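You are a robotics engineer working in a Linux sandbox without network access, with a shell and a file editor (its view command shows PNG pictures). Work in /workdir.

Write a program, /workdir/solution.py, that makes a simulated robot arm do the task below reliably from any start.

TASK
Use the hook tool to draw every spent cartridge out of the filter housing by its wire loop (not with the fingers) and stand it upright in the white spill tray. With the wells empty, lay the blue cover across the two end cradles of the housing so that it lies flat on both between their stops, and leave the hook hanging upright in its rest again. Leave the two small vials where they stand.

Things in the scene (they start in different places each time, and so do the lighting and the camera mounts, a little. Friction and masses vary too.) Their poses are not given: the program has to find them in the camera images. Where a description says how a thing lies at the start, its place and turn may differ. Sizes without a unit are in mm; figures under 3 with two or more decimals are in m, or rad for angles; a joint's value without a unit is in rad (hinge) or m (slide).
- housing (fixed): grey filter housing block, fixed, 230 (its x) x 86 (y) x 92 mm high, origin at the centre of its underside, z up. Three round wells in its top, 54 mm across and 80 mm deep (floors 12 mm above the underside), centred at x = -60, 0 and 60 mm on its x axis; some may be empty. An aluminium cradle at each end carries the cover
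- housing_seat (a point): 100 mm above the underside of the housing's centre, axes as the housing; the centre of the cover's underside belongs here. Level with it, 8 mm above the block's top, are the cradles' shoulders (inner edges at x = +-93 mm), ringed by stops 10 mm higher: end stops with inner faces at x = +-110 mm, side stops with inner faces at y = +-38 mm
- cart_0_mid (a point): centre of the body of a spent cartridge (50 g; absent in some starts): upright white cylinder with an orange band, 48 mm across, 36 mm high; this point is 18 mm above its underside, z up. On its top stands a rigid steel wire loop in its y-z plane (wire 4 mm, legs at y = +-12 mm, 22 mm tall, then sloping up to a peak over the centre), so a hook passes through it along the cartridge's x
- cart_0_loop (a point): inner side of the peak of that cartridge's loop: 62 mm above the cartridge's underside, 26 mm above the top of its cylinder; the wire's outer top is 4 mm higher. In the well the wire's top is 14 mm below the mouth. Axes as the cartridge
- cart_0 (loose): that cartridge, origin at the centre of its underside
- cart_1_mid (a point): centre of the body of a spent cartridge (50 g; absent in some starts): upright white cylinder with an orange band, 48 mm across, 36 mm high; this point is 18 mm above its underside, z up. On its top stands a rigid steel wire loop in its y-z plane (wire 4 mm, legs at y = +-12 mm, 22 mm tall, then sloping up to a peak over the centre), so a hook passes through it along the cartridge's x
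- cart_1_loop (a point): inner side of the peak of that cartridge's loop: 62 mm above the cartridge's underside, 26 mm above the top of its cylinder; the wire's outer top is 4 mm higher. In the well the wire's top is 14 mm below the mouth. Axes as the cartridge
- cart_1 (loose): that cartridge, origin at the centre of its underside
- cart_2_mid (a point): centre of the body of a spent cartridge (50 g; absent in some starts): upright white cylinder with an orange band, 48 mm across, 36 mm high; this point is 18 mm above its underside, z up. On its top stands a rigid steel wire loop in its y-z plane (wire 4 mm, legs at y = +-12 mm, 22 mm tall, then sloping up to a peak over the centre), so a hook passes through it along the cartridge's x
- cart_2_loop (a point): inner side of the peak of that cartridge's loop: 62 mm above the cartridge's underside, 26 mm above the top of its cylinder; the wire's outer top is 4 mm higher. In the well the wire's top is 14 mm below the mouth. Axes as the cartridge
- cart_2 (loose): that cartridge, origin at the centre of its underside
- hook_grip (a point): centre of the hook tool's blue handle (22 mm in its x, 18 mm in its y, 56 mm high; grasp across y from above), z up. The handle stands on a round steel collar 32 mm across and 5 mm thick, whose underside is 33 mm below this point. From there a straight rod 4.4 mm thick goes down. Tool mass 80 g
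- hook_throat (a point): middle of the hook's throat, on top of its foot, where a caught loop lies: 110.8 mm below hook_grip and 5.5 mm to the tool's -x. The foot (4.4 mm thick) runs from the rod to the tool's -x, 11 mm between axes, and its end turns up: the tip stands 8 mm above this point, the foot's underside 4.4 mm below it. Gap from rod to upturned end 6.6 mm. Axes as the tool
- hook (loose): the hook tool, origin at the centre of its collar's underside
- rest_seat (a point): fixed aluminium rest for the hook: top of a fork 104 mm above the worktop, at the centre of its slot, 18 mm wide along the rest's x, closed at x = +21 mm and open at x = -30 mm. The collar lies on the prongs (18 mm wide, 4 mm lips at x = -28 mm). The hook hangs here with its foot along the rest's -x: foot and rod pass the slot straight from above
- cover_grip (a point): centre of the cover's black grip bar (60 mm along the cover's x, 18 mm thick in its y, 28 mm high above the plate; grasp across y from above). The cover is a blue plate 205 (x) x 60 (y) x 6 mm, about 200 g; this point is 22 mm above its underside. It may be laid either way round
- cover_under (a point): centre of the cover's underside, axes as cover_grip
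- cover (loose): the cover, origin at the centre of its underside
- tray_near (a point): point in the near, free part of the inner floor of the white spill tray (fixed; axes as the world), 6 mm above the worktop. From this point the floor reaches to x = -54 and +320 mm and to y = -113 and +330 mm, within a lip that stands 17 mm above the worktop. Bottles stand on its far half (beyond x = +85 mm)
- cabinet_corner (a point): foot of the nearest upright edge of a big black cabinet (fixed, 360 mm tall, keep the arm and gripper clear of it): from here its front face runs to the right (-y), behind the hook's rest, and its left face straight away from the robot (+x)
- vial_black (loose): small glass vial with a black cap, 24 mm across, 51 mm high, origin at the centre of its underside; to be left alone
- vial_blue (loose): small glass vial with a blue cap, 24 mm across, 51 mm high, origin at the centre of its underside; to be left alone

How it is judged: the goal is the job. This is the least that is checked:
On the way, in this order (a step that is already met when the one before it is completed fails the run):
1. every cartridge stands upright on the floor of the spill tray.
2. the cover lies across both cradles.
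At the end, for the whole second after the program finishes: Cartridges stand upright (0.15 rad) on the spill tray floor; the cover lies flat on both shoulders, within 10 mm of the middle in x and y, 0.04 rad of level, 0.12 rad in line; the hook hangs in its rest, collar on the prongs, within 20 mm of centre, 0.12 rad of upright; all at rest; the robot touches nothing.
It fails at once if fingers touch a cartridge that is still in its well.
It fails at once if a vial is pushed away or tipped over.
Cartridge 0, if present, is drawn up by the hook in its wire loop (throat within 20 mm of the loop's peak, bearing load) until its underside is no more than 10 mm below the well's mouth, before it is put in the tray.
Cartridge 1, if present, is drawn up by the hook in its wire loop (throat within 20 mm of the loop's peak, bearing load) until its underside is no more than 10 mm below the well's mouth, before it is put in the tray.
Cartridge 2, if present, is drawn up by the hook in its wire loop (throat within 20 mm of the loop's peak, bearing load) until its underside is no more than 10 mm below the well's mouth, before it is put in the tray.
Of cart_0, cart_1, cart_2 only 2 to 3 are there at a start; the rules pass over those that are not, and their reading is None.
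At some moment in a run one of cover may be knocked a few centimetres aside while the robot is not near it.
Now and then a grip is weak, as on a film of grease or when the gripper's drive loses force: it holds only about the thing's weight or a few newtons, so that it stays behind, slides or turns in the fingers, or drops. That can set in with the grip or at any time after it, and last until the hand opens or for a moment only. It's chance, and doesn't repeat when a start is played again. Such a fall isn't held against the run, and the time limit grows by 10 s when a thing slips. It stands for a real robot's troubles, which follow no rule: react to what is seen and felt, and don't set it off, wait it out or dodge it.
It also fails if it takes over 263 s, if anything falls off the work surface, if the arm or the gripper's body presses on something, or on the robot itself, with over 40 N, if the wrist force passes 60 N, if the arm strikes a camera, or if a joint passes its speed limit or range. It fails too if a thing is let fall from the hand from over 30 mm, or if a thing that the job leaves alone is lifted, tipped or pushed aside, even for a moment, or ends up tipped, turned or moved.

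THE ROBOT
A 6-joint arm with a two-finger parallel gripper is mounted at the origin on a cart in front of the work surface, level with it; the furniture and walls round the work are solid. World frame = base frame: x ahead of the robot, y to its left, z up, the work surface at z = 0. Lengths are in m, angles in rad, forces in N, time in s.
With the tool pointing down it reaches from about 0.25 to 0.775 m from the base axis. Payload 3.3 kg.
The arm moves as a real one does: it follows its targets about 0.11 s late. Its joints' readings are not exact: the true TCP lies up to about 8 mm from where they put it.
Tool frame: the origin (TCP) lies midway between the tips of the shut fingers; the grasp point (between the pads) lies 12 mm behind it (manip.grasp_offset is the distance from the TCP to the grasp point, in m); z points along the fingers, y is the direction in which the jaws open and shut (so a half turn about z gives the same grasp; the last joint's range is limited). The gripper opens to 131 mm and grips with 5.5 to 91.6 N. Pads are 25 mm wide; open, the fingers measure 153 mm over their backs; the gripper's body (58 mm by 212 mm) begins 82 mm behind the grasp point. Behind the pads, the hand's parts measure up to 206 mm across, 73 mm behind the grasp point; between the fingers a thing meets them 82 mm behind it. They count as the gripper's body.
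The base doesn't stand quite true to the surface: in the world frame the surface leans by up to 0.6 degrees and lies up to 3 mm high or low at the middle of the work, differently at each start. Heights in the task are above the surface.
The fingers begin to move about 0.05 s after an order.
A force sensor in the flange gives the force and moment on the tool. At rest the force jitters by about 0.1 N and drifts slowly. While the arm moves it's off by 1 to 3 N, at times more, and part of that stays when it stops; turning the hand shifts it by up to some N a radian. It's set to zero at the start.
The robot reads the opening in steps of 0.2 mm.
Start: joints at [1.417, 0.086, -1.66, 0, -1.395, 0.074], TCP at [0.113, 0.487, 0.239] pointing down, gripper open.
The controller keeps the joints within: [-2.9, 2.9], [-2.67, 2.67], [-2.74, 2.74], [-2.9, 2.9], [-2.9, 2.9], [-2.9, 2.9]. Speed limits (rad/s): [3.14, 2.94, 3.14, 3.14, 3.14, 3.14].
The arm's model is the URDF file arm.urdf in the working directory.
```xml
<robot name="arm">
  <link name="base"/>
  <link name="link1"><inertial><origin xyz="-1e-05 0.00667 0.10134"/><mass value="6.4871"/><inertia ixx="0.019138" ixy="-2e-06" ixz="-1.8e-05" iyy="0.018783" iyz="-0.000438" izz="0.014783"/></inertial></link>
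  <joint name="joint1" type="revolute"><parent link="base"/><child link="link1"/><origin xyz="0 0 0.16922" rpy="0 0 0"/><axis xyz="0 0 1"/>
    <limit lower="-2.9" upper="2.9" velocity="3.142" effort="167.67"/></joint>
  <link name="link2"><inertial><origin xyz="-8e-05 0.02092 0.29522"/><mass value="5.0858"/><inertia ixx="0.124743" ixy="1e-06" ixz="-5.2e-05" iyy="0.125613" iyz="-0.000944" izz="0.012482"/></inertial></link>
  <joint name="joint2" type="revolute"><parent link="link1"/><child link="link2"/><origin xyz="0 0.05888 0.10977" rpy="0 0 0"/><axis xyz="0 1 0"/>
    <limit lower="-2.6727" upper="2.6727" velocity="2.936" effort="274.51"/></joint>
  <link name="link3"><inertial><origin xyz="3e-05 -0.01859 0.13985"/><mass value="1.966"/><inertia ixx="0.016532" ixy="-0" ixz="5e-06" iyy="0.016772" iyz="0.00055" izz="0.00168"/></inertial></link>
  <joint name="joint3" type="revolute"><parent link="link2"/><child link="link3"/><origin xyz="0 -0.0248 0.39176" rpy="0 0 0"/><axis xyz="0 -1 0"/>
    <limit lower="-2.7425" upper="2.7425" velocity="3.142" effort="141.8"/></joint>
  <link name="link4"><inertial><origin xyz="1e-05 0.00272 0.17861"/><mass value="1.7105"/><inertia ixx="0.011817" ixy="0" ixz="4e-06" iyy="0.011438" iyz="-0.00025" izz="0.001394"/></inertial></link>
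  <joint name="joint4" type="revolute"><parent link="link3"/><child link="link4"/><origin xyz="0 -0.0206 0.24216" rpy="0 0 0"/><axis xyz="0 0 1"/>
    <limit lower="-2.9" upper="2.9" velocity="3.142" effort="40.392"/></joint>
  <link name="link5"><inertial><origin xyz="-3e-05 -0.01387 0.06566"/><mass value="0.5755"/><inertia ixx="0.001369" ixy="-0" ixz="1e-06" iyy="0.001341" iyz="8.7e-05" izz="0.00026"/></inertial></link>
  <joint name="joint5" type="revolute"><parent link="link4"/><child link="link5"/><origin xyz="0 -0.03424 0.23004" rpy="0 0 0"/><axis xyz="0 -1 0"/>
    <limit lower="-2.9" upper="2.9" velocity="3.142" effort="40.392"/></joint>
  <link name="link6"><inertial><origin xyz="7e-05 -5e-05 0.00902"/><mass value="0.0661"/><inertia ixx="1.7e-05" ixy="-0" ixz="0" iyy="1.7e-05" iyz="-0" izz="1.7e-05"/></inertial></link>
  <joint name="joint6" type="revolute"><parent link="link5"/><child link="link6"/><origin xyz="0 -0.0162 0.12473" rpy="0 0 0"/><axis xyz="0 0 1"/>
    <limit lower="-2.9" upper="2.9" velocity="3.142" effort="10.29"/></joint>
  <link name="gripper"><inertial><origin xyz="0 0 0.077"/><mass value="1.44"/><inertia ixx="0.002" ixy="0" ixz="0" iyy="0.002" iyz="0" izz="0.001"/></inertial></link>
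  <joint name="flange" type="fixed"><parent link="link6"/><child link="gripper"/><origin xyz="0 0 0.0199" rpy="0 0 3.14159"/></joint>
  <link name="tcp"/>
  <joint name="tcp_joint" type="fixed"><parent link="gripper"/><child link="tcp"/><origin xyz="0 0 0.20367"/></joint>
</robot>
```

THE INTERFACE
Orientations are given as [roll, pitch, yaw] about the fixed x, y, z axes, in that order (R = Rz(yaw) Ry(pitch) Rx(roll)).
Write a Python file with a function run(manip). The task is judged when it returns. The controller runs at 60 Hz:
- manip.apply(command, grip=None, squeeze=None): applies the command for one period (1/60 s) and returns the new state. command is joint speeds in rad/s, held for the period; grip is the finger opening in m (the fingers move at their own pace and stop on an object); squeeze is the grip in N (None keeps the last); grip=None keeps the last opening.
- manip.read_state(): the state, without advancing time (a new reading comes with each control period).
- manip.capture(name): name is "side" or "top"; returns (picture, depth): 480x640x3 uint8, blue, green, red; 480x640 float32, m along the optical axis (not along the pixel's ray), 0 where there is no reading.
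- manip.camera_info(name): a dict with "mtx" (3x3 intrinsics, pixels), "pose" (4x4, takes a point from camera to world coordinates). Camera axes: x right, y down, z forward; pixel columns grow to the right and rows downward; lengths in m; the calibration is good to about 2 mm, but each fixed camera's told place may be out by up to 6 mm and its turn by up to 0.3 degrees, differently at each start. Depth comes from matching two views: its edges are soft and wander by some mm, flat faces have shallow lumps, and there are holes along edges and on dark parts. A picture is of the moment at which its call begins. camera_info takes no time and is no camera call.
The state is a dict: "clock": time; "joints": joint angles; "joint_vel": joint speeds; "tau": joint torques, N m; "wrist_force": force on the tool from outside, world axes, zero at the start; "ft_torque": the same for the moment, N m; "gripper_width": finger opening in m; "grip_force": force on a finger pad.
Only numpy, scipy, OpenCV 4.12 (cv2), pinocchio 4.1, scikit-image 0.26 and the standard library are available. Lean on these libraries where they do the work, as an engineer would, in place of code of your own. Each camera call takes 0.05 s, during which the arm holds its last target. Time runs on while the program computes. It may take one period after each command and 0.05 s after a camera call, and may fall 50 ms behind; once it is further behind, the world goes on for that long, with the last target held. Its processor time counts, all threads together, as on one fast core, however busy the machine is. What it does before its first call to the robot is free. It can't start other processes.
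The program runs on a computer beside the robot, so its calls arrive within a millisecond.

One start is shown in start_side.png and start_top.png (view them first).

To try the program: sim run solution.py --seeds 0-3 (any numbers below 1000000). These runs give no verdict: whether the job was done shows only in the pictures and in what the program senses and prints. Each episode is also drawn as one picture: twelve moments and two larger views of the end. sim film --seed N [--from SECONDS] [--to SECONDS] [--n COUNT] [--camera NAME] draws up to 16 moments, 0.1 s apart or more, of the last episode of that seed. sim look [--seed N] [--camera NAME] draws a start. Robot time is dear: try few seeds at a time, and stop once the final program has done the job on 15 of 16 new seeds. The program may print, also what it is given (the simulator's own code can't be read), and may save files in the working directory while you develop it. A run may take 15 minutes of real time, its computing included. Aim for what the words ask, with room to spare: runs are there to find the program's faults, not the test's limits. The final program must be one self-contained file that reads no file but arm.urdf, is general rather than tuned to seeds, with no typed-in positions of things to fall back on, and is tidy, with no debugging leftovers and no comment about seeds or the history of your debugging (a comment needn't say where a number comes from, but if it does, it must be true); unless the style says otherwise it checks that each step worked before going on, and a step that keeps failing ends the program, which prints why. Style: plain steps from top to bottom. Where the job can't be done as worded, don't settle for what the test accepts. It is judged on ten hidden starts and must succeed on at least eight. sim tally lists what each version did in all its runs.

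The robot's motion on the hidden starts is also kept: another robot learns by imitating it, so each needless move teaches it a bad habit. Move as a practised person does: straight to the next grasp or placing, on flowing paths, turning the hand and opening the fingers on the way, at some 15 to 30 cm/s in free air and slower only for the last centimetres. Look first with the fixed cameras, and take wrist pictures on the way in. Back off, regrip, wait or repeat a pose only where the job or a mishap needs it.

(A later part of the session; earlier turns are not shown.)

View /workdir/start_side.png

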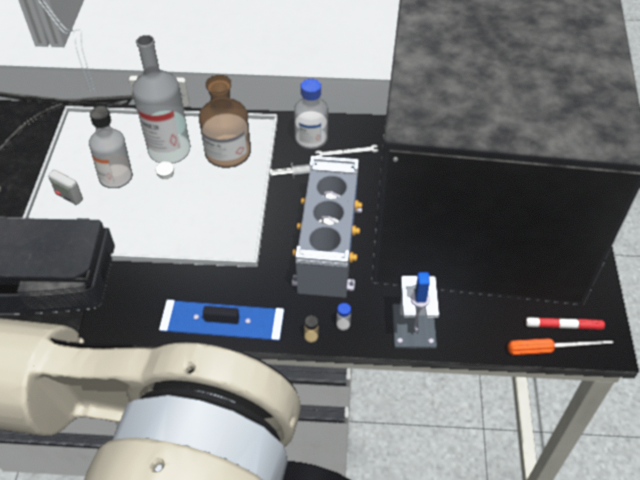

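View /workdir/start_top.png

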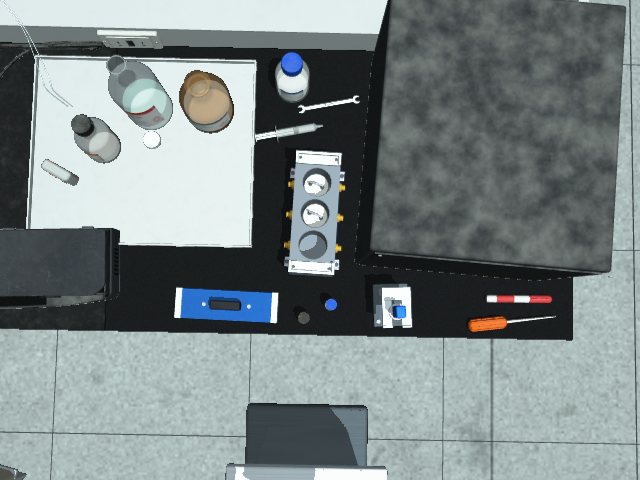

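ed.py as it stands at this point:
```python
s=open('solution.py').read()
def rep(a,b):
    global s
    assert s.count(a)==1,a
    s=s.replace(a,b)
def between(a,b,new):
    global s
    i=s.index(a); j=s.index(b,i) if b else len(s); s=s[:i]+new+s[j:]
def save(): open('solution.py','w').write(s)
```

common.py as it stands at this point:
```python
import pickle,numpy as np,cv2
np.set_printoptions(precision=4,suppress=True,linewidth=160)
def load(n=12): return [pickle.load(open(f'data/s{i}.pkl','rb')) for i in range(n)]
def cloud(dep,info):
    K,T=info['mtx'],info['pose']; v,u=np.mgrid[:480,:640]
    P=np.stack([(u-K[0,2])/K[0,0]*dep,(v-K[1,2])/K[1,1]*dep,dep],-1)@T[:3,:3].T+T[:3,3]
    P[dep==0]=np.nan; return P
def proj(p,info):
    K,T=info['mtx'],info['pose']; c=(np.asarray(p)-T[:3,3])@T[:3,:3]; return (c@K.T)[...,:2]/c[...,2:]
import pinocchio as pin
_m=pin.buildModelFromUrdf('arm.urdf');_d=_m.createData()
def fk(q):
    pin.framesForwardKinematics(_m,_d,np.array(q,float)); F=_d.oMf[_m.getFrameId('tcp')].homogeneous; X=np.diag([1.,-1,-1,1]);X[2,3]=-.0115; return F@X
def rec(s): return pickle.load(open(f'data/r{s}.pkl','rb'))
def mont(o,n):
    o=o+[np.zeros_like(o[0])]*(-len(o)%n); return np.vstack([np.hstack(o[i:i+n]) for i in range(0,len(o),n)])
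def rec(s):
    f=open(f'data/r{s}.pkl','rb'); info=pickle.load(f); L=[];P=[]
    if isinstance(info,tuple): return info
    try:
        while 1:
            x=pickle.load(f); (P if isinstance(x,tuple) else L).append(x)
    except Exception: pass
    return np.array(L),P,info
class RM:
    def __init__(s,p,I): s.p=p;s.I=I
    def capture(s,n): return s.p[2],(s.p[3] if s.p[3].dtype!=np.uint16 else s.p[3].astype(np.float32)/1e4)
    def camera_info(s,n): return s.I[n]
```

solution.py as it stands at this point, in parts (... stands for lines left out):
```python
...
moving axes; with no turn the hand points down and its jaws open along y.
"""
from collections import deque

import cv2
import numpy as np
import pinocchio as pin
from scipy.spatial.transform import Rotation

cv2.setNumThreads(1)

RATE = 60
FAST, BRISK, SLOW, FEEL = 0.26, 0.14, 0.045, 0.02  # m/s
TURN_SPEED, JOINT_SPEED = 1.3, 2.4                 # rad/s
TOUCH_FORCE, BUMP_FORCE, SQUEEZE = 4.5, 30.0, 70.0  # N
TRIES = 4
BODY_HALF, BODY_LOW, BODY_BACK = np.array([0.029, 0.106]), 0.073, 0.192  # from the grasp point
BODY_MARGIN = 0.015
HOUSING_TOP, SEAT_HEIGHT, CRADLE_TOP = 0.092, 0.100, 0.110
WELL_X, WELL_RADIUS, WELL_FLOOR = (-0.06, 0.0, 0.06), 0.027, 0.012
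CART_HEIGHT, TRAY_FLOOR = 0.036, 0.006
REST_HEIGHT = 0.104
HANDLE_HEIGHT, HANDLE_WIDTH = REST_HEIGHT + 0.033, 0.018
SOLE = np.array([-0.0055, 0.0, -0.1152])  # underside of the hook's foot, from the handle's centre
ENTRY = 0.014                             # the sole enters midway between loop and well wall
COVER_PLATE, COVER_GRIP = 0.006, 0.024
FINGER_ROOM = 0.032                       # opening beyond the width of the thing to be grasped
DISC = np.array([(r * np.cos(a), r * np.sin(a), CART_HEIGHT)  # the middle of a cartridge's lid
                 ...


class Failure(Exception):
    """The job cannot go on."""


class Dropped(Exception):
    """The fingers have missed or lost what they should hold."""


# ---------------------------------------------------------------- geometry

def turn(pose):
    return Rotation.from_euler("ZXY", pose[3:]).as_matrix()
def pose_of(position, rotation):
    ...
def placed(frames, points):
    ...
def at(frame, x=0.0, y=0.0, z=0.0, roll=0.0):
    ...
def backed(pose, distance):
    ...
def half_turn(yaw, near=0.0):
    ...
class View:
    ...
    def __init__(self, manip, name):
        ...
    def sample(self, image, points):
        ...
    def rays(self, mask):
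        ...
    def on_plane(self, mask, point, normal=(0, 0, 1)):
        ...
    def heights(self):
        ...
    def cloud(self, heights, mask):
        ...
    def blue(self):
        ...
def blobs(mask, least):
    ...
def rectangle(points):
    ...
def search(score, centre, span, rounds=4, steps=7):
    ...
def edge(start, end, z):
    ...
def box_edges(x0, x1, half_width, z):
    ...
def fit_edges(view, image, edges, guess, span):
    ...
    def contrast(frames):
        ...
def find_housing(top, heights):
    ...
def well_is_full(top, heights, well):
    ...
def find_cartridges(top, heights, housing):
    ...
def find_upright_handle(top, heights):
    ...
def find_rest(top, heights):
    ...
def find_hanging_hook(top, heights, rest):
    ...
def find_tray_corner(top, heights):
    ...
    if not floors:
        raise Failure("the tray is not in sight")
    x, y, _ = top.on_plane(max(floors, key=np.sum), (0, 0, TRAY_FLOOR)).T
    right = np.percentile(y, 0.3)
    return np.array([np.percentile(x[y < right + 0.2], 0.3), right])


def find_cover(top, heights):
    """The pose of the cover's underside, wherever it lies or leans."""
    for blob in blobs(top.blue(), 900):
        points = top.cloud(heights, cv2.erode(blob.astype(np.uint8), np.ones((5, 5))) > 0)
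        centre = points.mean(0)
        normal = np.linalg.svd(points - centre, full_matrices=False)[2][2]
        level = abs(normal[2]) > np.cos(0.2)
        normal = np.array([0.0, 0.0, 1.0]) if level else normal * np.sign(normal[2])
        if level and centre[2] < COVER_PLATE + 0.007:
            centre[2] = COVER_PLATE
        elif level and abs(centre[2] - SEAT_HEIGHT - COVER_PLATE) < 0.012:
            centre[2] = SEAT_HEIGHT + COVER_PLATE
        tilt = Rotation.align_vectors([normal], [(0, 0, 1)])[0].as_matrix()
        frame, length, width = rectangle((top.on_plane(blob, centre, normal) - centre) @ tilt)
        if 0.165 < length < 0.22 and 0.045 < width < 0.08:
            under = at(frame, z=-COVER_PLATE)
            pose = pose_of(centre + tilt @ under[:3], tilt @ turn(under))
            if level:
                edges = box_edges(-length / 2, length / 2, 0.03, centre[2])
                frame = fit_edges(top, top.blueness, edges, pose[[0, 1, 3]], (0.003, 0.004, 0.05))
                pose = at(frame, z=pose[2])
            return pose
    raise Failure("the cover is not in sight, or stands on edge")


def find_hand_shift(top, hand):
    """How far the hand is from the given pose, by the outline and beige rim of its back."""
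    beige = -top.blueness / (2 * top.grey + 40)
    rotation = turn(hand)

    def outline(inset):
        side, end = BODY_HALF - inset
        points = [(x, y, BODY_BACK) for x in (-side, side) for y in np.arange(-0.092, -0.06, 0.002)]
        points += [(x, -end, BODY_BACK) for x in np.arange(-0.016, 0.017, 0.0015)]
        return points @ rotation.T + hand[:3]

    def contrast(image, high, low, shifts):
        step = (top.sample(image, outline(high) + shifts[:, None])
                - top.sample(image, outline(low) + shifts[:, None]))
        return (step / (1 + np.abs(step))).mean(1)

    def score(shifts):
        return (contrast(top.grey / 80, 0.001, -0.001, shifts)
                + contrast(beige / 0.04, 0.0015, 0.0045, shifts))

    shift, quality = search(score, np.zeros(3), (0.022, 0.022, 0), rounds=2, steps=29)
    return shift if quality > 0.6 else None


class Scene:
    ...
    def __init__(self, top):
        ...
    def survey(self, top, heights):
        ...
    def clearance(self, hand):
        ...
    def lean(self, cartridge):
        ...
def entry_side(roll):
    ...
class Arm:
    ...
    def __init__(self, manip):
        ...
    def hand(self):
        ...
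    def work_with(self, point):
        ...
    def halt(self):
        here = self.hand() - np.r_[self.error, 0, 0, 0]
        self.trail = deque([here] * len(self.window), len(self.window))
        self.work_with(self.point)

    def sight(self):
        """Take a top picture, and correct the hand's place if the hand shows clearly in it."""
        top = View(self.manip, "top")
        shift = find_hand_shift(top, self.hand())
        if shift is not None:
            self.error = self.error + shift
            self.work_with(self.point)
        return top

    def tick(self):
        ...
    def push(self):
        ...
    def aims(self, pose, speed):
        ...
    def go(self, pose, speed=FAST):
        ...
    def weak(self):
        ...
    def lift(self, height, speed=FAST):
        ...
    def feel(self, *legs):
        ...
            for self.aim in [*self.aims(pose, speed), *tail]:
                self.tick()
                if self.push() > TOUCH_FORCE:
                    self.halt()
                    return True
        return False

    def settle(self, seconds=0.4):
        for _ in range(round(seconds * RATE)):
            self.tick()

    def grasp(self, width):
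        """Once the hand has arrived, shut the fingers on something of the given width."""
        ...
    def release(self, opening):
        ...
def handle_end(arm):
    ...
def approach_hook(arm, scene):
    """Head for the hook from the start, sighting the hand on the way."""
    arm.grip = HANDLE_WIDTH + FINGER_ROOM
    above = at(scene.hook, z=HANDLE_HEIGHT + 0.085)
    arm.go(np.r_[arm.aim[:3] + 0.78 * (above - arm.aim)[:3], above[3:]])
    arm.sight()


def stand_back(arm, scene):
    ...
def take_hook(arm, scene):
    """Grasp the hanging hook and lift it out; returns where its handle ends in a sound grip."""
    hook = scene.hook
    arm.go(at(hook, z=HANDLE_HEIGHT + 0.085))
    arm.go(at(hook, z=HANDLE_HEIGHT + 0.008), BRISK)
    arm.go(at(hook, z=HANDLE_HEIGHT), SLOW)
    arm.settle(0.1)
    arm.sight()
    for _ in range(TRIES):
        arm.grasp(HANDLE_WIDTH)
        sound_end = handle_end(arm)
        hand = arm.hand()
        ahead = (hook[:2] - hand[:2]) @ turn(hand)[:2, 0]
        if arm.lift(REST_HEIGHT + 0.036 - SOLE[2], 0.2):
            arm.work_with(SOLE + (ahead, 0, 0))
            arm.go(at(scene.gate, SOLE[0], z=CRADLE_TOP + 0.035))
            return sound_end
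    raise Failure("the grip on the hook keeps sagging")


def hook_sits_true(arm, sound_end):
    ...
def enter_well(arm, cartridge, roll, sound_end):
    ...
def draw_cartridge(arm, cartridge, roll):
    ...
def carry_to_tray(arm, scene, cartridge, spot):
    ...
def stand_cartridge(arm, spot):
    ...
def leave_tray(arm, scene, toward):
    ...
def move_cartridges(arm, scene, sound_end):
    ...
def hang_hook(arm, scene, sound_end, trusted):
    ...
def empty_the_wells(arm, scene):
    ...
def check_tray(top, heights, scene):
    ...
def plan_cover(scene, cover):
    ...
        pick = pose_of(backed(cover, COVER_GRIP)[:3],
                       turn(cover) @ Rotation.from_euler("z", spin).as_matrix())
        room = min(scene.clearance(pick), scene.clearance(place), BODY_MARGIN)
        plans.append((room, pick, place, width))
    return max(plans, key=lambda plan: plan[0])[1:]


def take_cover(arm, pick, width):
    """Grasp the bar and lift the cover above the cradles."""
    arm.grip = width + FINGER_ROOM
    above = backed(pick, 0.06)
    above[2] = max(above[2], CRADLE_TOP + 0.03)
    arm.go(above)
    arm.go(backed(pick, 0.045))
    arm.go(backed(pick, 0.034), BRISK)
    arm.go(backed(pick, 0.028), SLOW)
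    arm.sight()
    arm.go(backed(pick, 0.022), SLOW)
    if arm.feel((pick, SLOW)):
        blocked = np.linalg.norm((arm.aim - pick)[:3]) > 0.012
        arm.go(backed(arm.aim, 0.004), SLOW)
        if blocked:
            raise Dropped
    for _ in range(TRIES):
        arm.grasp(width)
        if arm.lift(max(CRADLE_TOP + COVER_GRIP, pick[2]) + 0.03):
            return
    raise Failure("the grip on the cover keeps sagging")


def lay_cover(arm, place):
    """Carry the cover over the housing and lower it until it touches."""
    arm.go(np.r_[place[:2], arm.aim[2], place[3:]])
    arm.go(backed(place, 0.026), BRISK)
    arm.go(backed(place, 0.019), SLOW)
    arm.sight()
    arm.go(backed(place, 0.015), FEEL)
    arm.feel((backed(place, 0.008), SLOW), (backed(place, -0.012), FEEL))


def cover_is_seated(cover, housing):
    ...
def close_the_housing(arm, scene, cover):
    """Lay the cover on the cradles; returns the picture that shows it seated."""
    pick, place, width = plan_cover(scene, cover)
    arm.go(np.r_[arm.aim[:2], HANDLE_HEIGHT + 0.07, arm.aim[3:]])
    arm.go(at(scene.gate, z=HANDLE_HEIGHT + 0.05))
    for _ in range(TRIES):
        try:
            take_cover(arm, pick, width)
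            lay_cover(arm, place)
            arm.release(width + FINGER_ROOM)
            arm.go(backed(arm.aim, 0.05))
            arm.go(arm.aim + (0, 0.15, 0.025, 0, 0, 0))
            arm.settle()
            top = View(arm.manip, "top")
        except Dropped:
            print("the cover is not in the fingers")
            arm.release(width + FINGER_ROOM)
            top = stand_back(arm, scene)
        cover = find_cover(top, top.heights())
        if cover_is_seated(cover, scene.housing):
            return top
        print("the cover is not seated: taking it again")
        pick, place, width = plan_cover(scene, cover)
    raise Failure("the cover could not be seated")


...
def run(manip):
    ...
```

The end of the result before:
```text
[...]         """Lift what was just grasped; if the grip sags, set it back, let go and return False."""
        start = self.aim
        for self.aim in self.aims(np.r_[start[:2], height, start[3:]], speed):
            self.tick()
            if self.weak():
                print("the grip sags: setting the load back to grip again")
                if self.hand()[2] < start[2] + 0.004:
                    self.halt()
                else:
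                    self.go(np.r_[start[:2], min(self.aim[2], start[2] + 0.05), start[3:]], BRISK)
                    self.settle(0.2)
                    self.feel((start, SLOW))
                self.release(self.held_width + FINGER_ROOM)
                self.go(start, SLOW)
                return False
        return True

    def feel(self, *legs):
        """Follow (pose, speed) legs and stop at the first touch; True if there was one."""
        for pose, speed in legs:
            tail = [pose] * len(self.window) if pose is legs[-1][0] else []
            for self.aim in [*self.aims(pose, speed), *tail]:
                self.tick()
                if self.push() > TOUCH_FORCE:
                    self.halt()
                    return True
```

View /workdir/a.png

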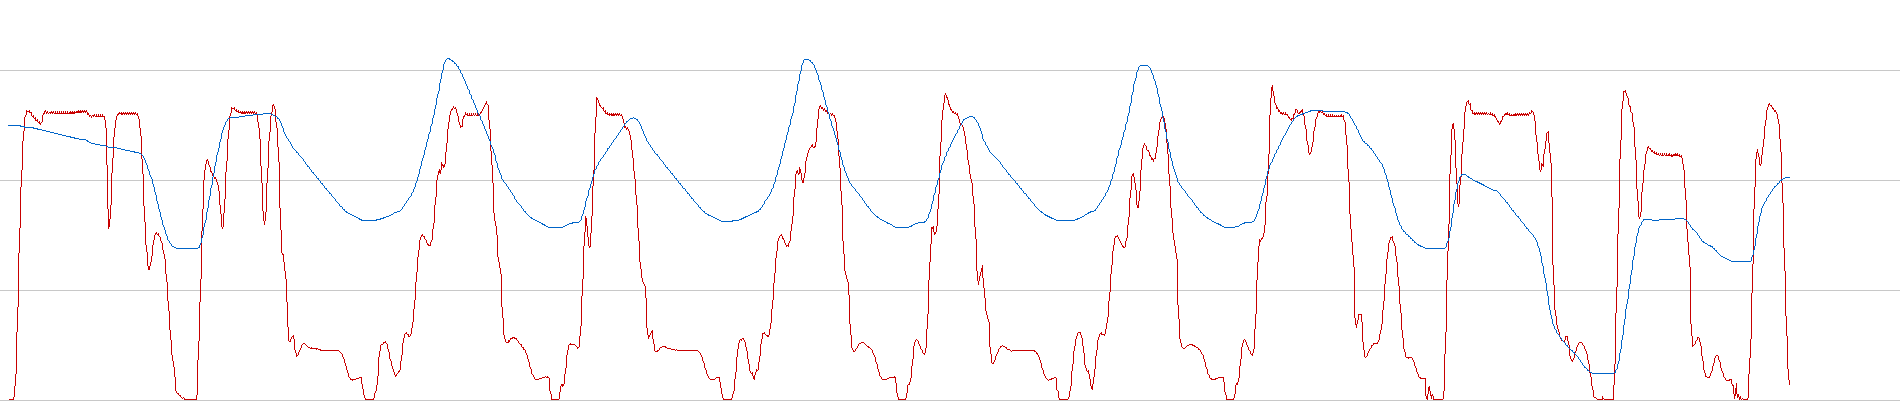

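```bash
cd /workdir; python3 - <<'E'
from ed import *
rep('''        top = View(self.manip, "top")
        shift = find_hand_shift(top, self.hand())
''','''        shift = find_hand_shift(View(self.manip, "top"), self.hand())
''')
rep('''            self.work_with(self.point)
        return top
''','''            self.work_with(self.point)
''')
rep('''    arm.go(backed(place, 0.015), FEEL)
    arm.feel((backed(place, 0.008), SLOW), (backed(place, -0.012), FEEL))
''','''    arm.feel((backed(place, -0.012), FEEL))
''')
rep("seconds=0.4","seconds=0.5")
save()
E
sim run solution.py --seeds 100-107 | tee b1.txt
cat > ends.py <<'E'
import sys,re,cv2,numpy as np
from common import mont
o=[]
for s,p in re.findall(r'seed (\d+) drawn, picture: (\S+)',open(sys.argv[1]).read()):
    im=cv2.imread(p); e=cv2.resize(im[775:995,230:470],(480,440),interpolation=2)
    k=[cv2.resize(im[r*225+50:r*225+160,c*300+20:c*300+140],(240,220),interpolation=2) for r,c in((1,3),(2,0),(2,1),(2,2))]
    t=np.hstack([e,mont(k,2)]); cv2.putText(t,s,(5,25),0,.9,(0,0,255),2);o.append(t)
cv2.imwrite('a.png',mont(o,2))
E
python3 ends.py b1.txt
```

View /workdir/a.png

```text
seed 100: ran (36.38 s, 0.12 s of it while the program computed)
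  peaks (forces smoothed over 0.04 s; joint_speed as a share of its limit): {'wrist_N': 19.49, 'joint_speed': 0.52}
  printed:
    done: cartridges in the tray, cover seated, hook in its rest
seed 101: ran (35.23 s, 0.14 s of it while the program computed)
  peaks (forces smoothed over 0.04 s; joint_speed as a share of its limit): {'wrist_N': 19.82, 'joint_speed': 0.53}
  printed:
    done: cartridges in the tray, cover seated, hook in its rest
seed 102: ran (36.06 s, 0.16 s of it while the program computed)
  peaks (forces smoothed over 0.04 s; joint_speed as a share of its limit): {'wrist_N': 19.41, 'joint_speed': 0.52}
  printed:
    the grip sags: setting the load back to grip again
    done: cartridges in the tray, cover seated, hook in its rest
seed 103: ran (35.88 s, 0.17 s of it while the program computed)
  peaks (forces smoothed over 0.04 s; joint_speed as a share of its limit): {'wrist_N': 18.95, 'joint_speed': 0.54}
  printed:
    done: cartridges in the tray, cover seated, hook in its rest
seed 104: ran (33.67 s, 0.12 s of it while the program computed)
  peaks (forces smoothed over 0.04 s; joint_speed as a share of its limit): {'wrist_N': 19.28, 'joint_speed': 0.27}
  printed:
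    the cover is not in the fingers
    stopped: the cover is not in sight, or stands on edge
seed 105: ran (36.3 s, 0.12 s of it while the program computed)
  peaks (forces smoothed over 0.04 s; joint_speed as a share of its limit): {'wrist_N': 19.99, 'joint_speed': 0.51}
  printed:
    done: cartridges in the tray, cover seated, hook in its rest
seed 106: ran (36.29 s, 0.14 s of it while the program computed)
  peaks (forces smoothed over 0.04 s; joint_speed as a share of its limit): {'wrist_N': 19.27, 'joint_speed': 0.53}
  printed:
    done: cartridges in the tray, cover seated, hook in its rest
seed 107: ran (43.2 s, 0.13 s of it while the program computed)
  peaks (forces smoothed over 0.04 s; joint_speed as a share of its limit): {'wrist_N': 21.47, 'joint_speed': 0.51}
  printed:
    done: cartridges in the tray, cover seated, hook in its rest
seed 100 drawn, picture: /workdir/pics/film_42_100.png
seed 101 drawn, picture: /workdir/pics/film_42_101.png
seed 102 drawn, picture: /workdir/pics/film_42_102.png
seed 103 drawn, picture: /workdir/pics/film_42_103.png
seed 104 drawn, picture: /workdir/pics/film_42_104.png
seed 105 drawn, picture: /workdir/pics/film_42_105.png
seed 106 drawn, picture: /workdir/pics/film_42_106.png
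seed 107 drawn, picture: /workdir/pics/film_42_107.png
8 run
```

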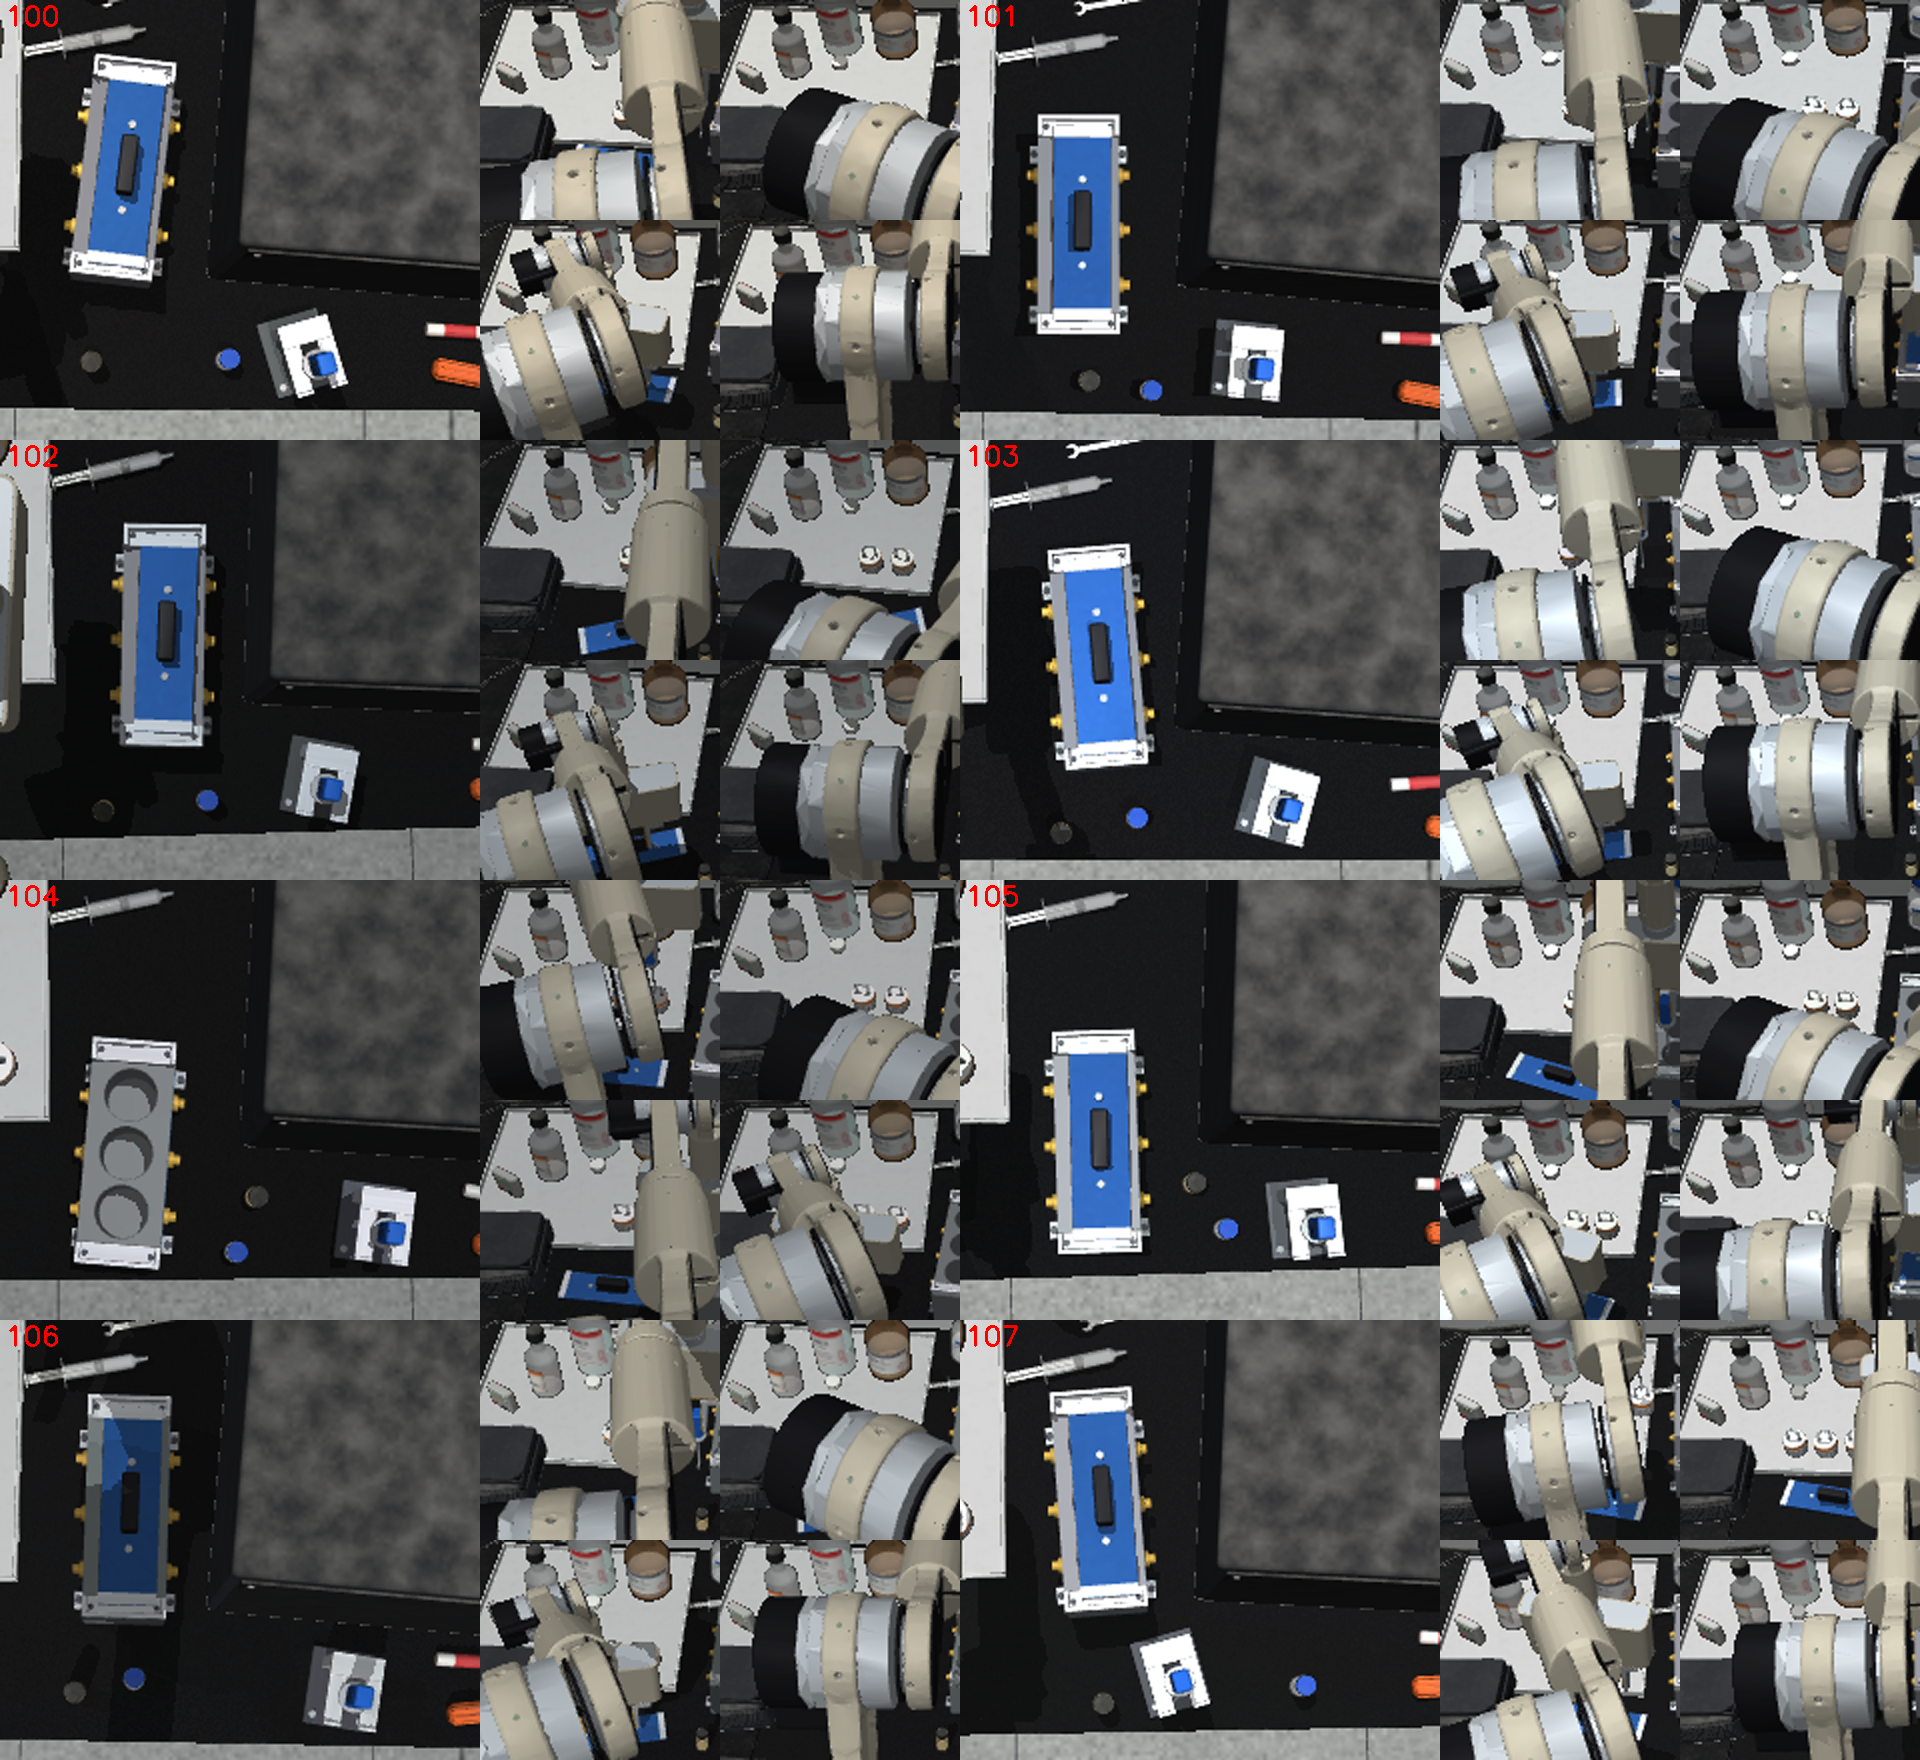

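```bash
cd /workdir; sim film --seed 104 --from 28.5 --to 33.6 --n 12 --camera top | tee o2.txt; cp $(awk '{print $2}' o2.txt) b.png
```

View /workdir/b.png

View /workdir/pics/film_42_104.png

```text
picture: /workdir/pics/part_2_104.png
```

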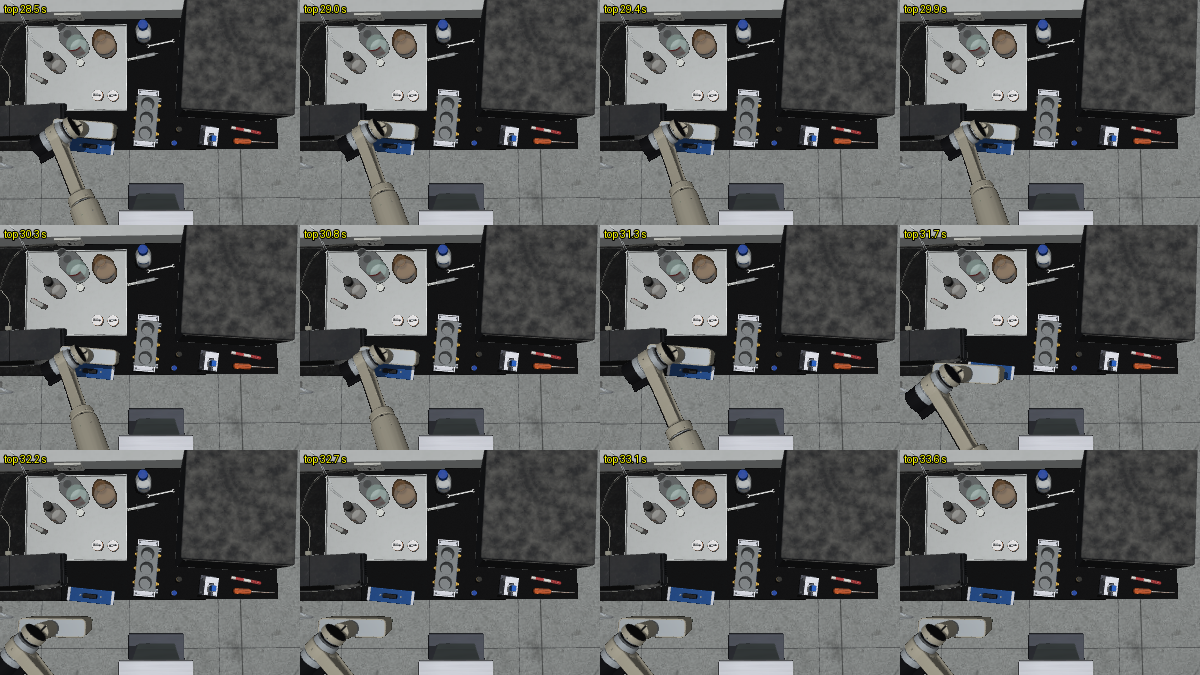

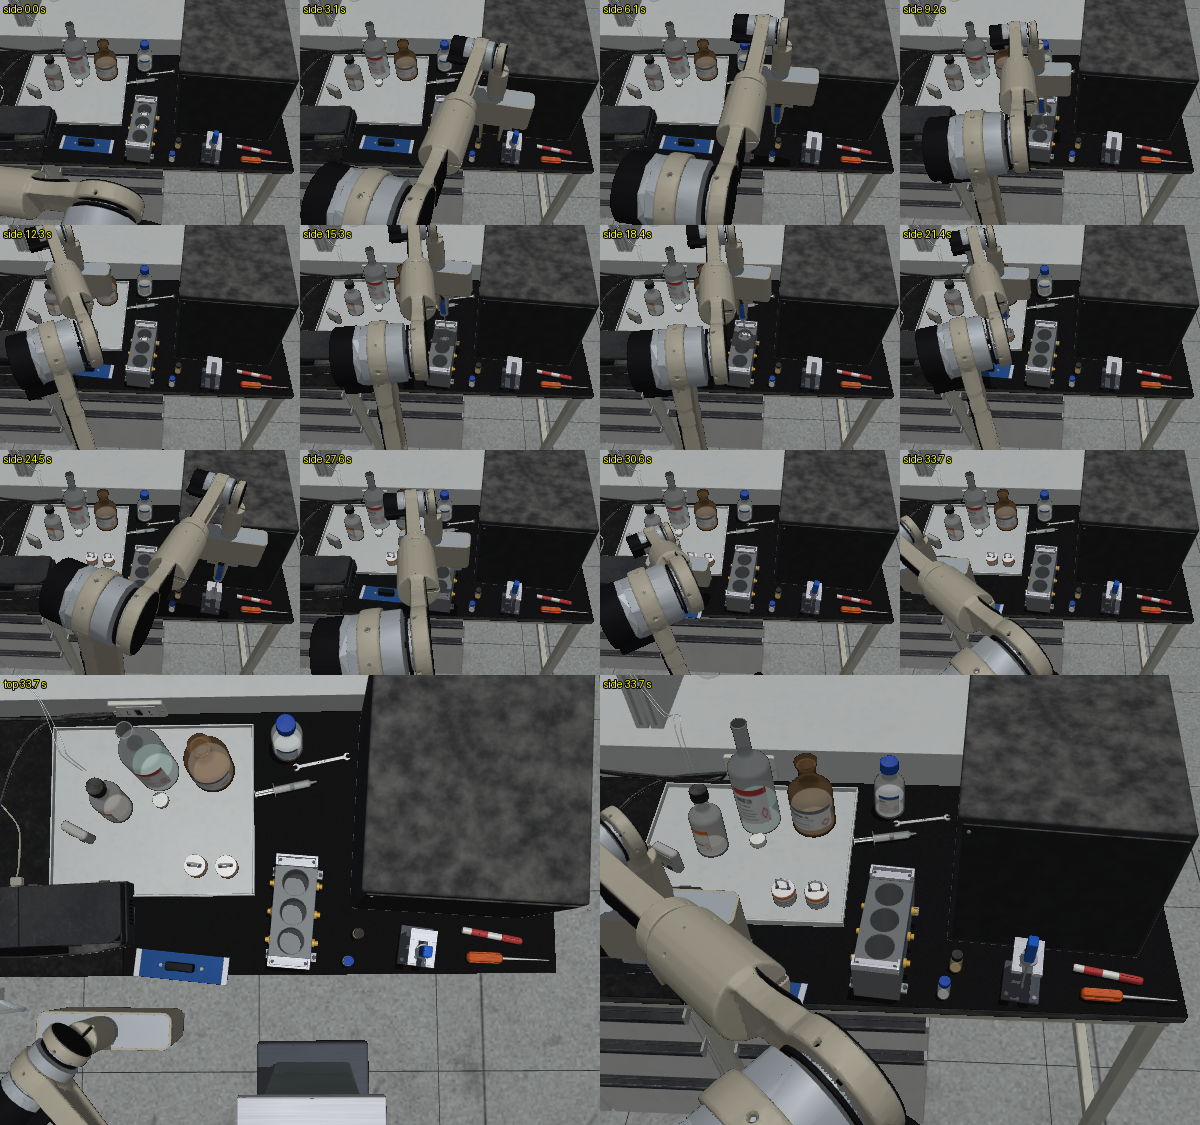

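```bash
cd /workdir; python3 - <<'E'
from ed import *
rep("from scipy.spatial","from scipy.optimize import least_squares\nfrom scipy.spatial")
between("def find_cover(","        if level and centre[2] <",'''def fit_plane(points):
    """A point and the upward normal of the plane that most of the points lie in."""
    centre = np.median(points, axis=0)
    x, y, z = (points - centre).T
    a, b, c = least_squares(lambda p: p[0] * x + p[1] * y + p[2] - z, np.zeros(3),
                            loss="arctan", f_scale=0.006).x
    return centre + (0, 0, c), np.array([-a, -b, 1]) / np.linalg.norm([a, b, 1])


def find_cover(top, heights):
    """The pose of the cover's underside, wherever it lies or leans."""
    for blob in blobs(top.blue(), 900):
        # At the bench's edge the depth runs down toward the floor: those readings are left out.
        points = top.cloud(heights, blob & (heights > -0.005))
        if len(points) < 100:
            continue
        centre, normal = fit_plane(points)
        level = normal[2] > np.cos(0.2) or centre[2] < COVER_PLATE + 0.007
        if level:
            normal = np.array([0.0, 0.0, 1.0])
''')
rep('''def find_hand_shift(''','''def cover_has_moved(top, cover):
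    """True if what shows of the cover beside the arm lies outside its expected outline."""
    rotation = turn(cover)
    plate = backed(cover, COVER_PLATE)[:3]
    for blob in blobs(top.blue(), 100):
        local = (top.on_plane(blob, plate, rotation[:, 2]) - plate) @ rotation
        outside = (np.abs(local[:, :2]) - (0.1025, 0.03)).max(axis=1)
        if rectangle(local)[1] > 0.04 and outside.min() < 0.06 and np.sum(outside > 0.005) > 50:
            return True
    return False


def find_hand_shift(''')
rep('''        shift = find_hand_shift(View(self.manip, "top"), self.hand())
''','''        top = View(self.manip, "top")
        shift = find_hand_shift(top, self.hand())
''')
rep('''            self.error = self.error + shift
            self.work_with(self.point)
''','''            self.error = self.error + shift
            self.work_with(self.point)
        return top
''')
rep("def take_cover(arm, pick, width)","def take_cover(arm, cover, pick, width)")
rep("take_cover(arm, pick, width)","take_cover(arm, cover, pick, width)")
rep('''    arm.sight()
    arm.go(backed(pick, 0.022), SLOW)''','''    if cover_has_moved(arm.sight(), cover):
        raise Dropped
    arm.go(backed(pick, 0.022), SLOW)''')
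rep('"the cover is not in the fingers"','"the cover has moved away or slipped from the fingers"')
import ed; ed.s=ed.s.replace("Dropped","Lost")
rep('"""The fingers have missed or lost what they should hold."""','"""What the fingers should take or hold is no longer there."""')
save()
E
python3 - <<'E'
from common import *
from solution import *
import time
for sd in range(14):
    L,P,I=rec(sd); T=[p for p in P if p[0]=='top']; o=[]
    first=None
    for p in T:
        F=fk(p[1]['joints'])[:3,3]; top=View(RM(p,I),'top')
        if p is T[0] or (F[1]<-.1 and p[1]['gripper_width']>.025 and p[1]['clock']>15) or p is T[-1]:
            try:
                h=top.heights();t=time.process_time();c=find_cover(top,h);t=time.process_time()-t; o.append(c.round(3)[:5]); first=c if first is None else first
            except Failure: o.append('none')
        elif F[1]>.12 and F[2]<.15: o.append((cover_has_moved(top,c),cover_has_moved(top,first)))
    print(sd,'%.3f'%t,*o)
E
```

```text
0 0.046 [ 0.525  0.263  0.    -1.509  0.   ] [ 0.525  0.263  0.    -1.509  0.   ] (False, False) [ 0.604  0.034  0.1   -0.148  0.   ]
1 1.993 [0.468 0.236 0.    1.363 0.   ] [0.468 0.236 0.    1.363 0.   ] (False, False) none
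2 0.037 [0.502 0.25  0.    1.395 0.   ] [0.501 0.25  0.    1.395 0.   ] (False, False) [ 0.581  0.021  0.1   -0.103  0.   ]
3 0.043 [ 0.488  0.195  0.    -1.262  0.   ] [ 0.488  0.195  0.    -1.262  0.   ] (False, False) [0.646 0.029 0.1   0.011 0.   ]
4 2.737 [ 0.5    0.227  0.    -1.504  0.   ] [ 0.5    0.227  0.    -1.504  0.   ] none
5 2.954 [ 0.502  0.245  0.    -1.551  0.   ] [0.552 0.233 0.    1.566 0.   ] none
6 3.090 [0.492 0.224 0.    1.524 0.   ] none
7 3.311 [0.487 0.152 0.    1.374 0.   ] [0.432 0.169 0.    1.366 0.   ] none
8 3.499 [0.493 0.232 0.    1.546 0.   ] [0.516 0.269 0.    1.543 0.   ] none
9 0.054 [ 0.489  0.244  0.    -1.3    0.   ] [ 0.489  0.244  0.    -1.3    0.   ] (False, False) [0.665 0.033 0.1   0.042 0.   ]
10 0.048 [0.504 0.233 0.    1.471 0.   ] [0.504 0.233 0.    1.471 0.   ] (False, False) [ 0.635  0.033  0.1   -0.091  0.   ]
11 0.056 [ 0.449  0.226  0.    -1.545  0.   ] [ 0.435  0.259  0.    -1.545  0.   ] (False, False) [ 0.639 -0.008  0.1   -0.117  0.   ]
12 0.049 [0.506 0.26  0.    1.443 0.   ] [0.523 0.281 0.    1.473 0.   ] (False, False) [ 0.599  0.017  0.1   -0.083  0.   ]
13 0.042 [0.507 0.263 0.    1.447 0.   ] [0.507 0.263 0.    1.447 0.   ] [0.507 0.263 0.    1.447 0.   ] [0.507 0.263 0.    1.447 0.   ] (False, False) [ 0.618 -0.018  0.1   -0.064  0.   ]
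```

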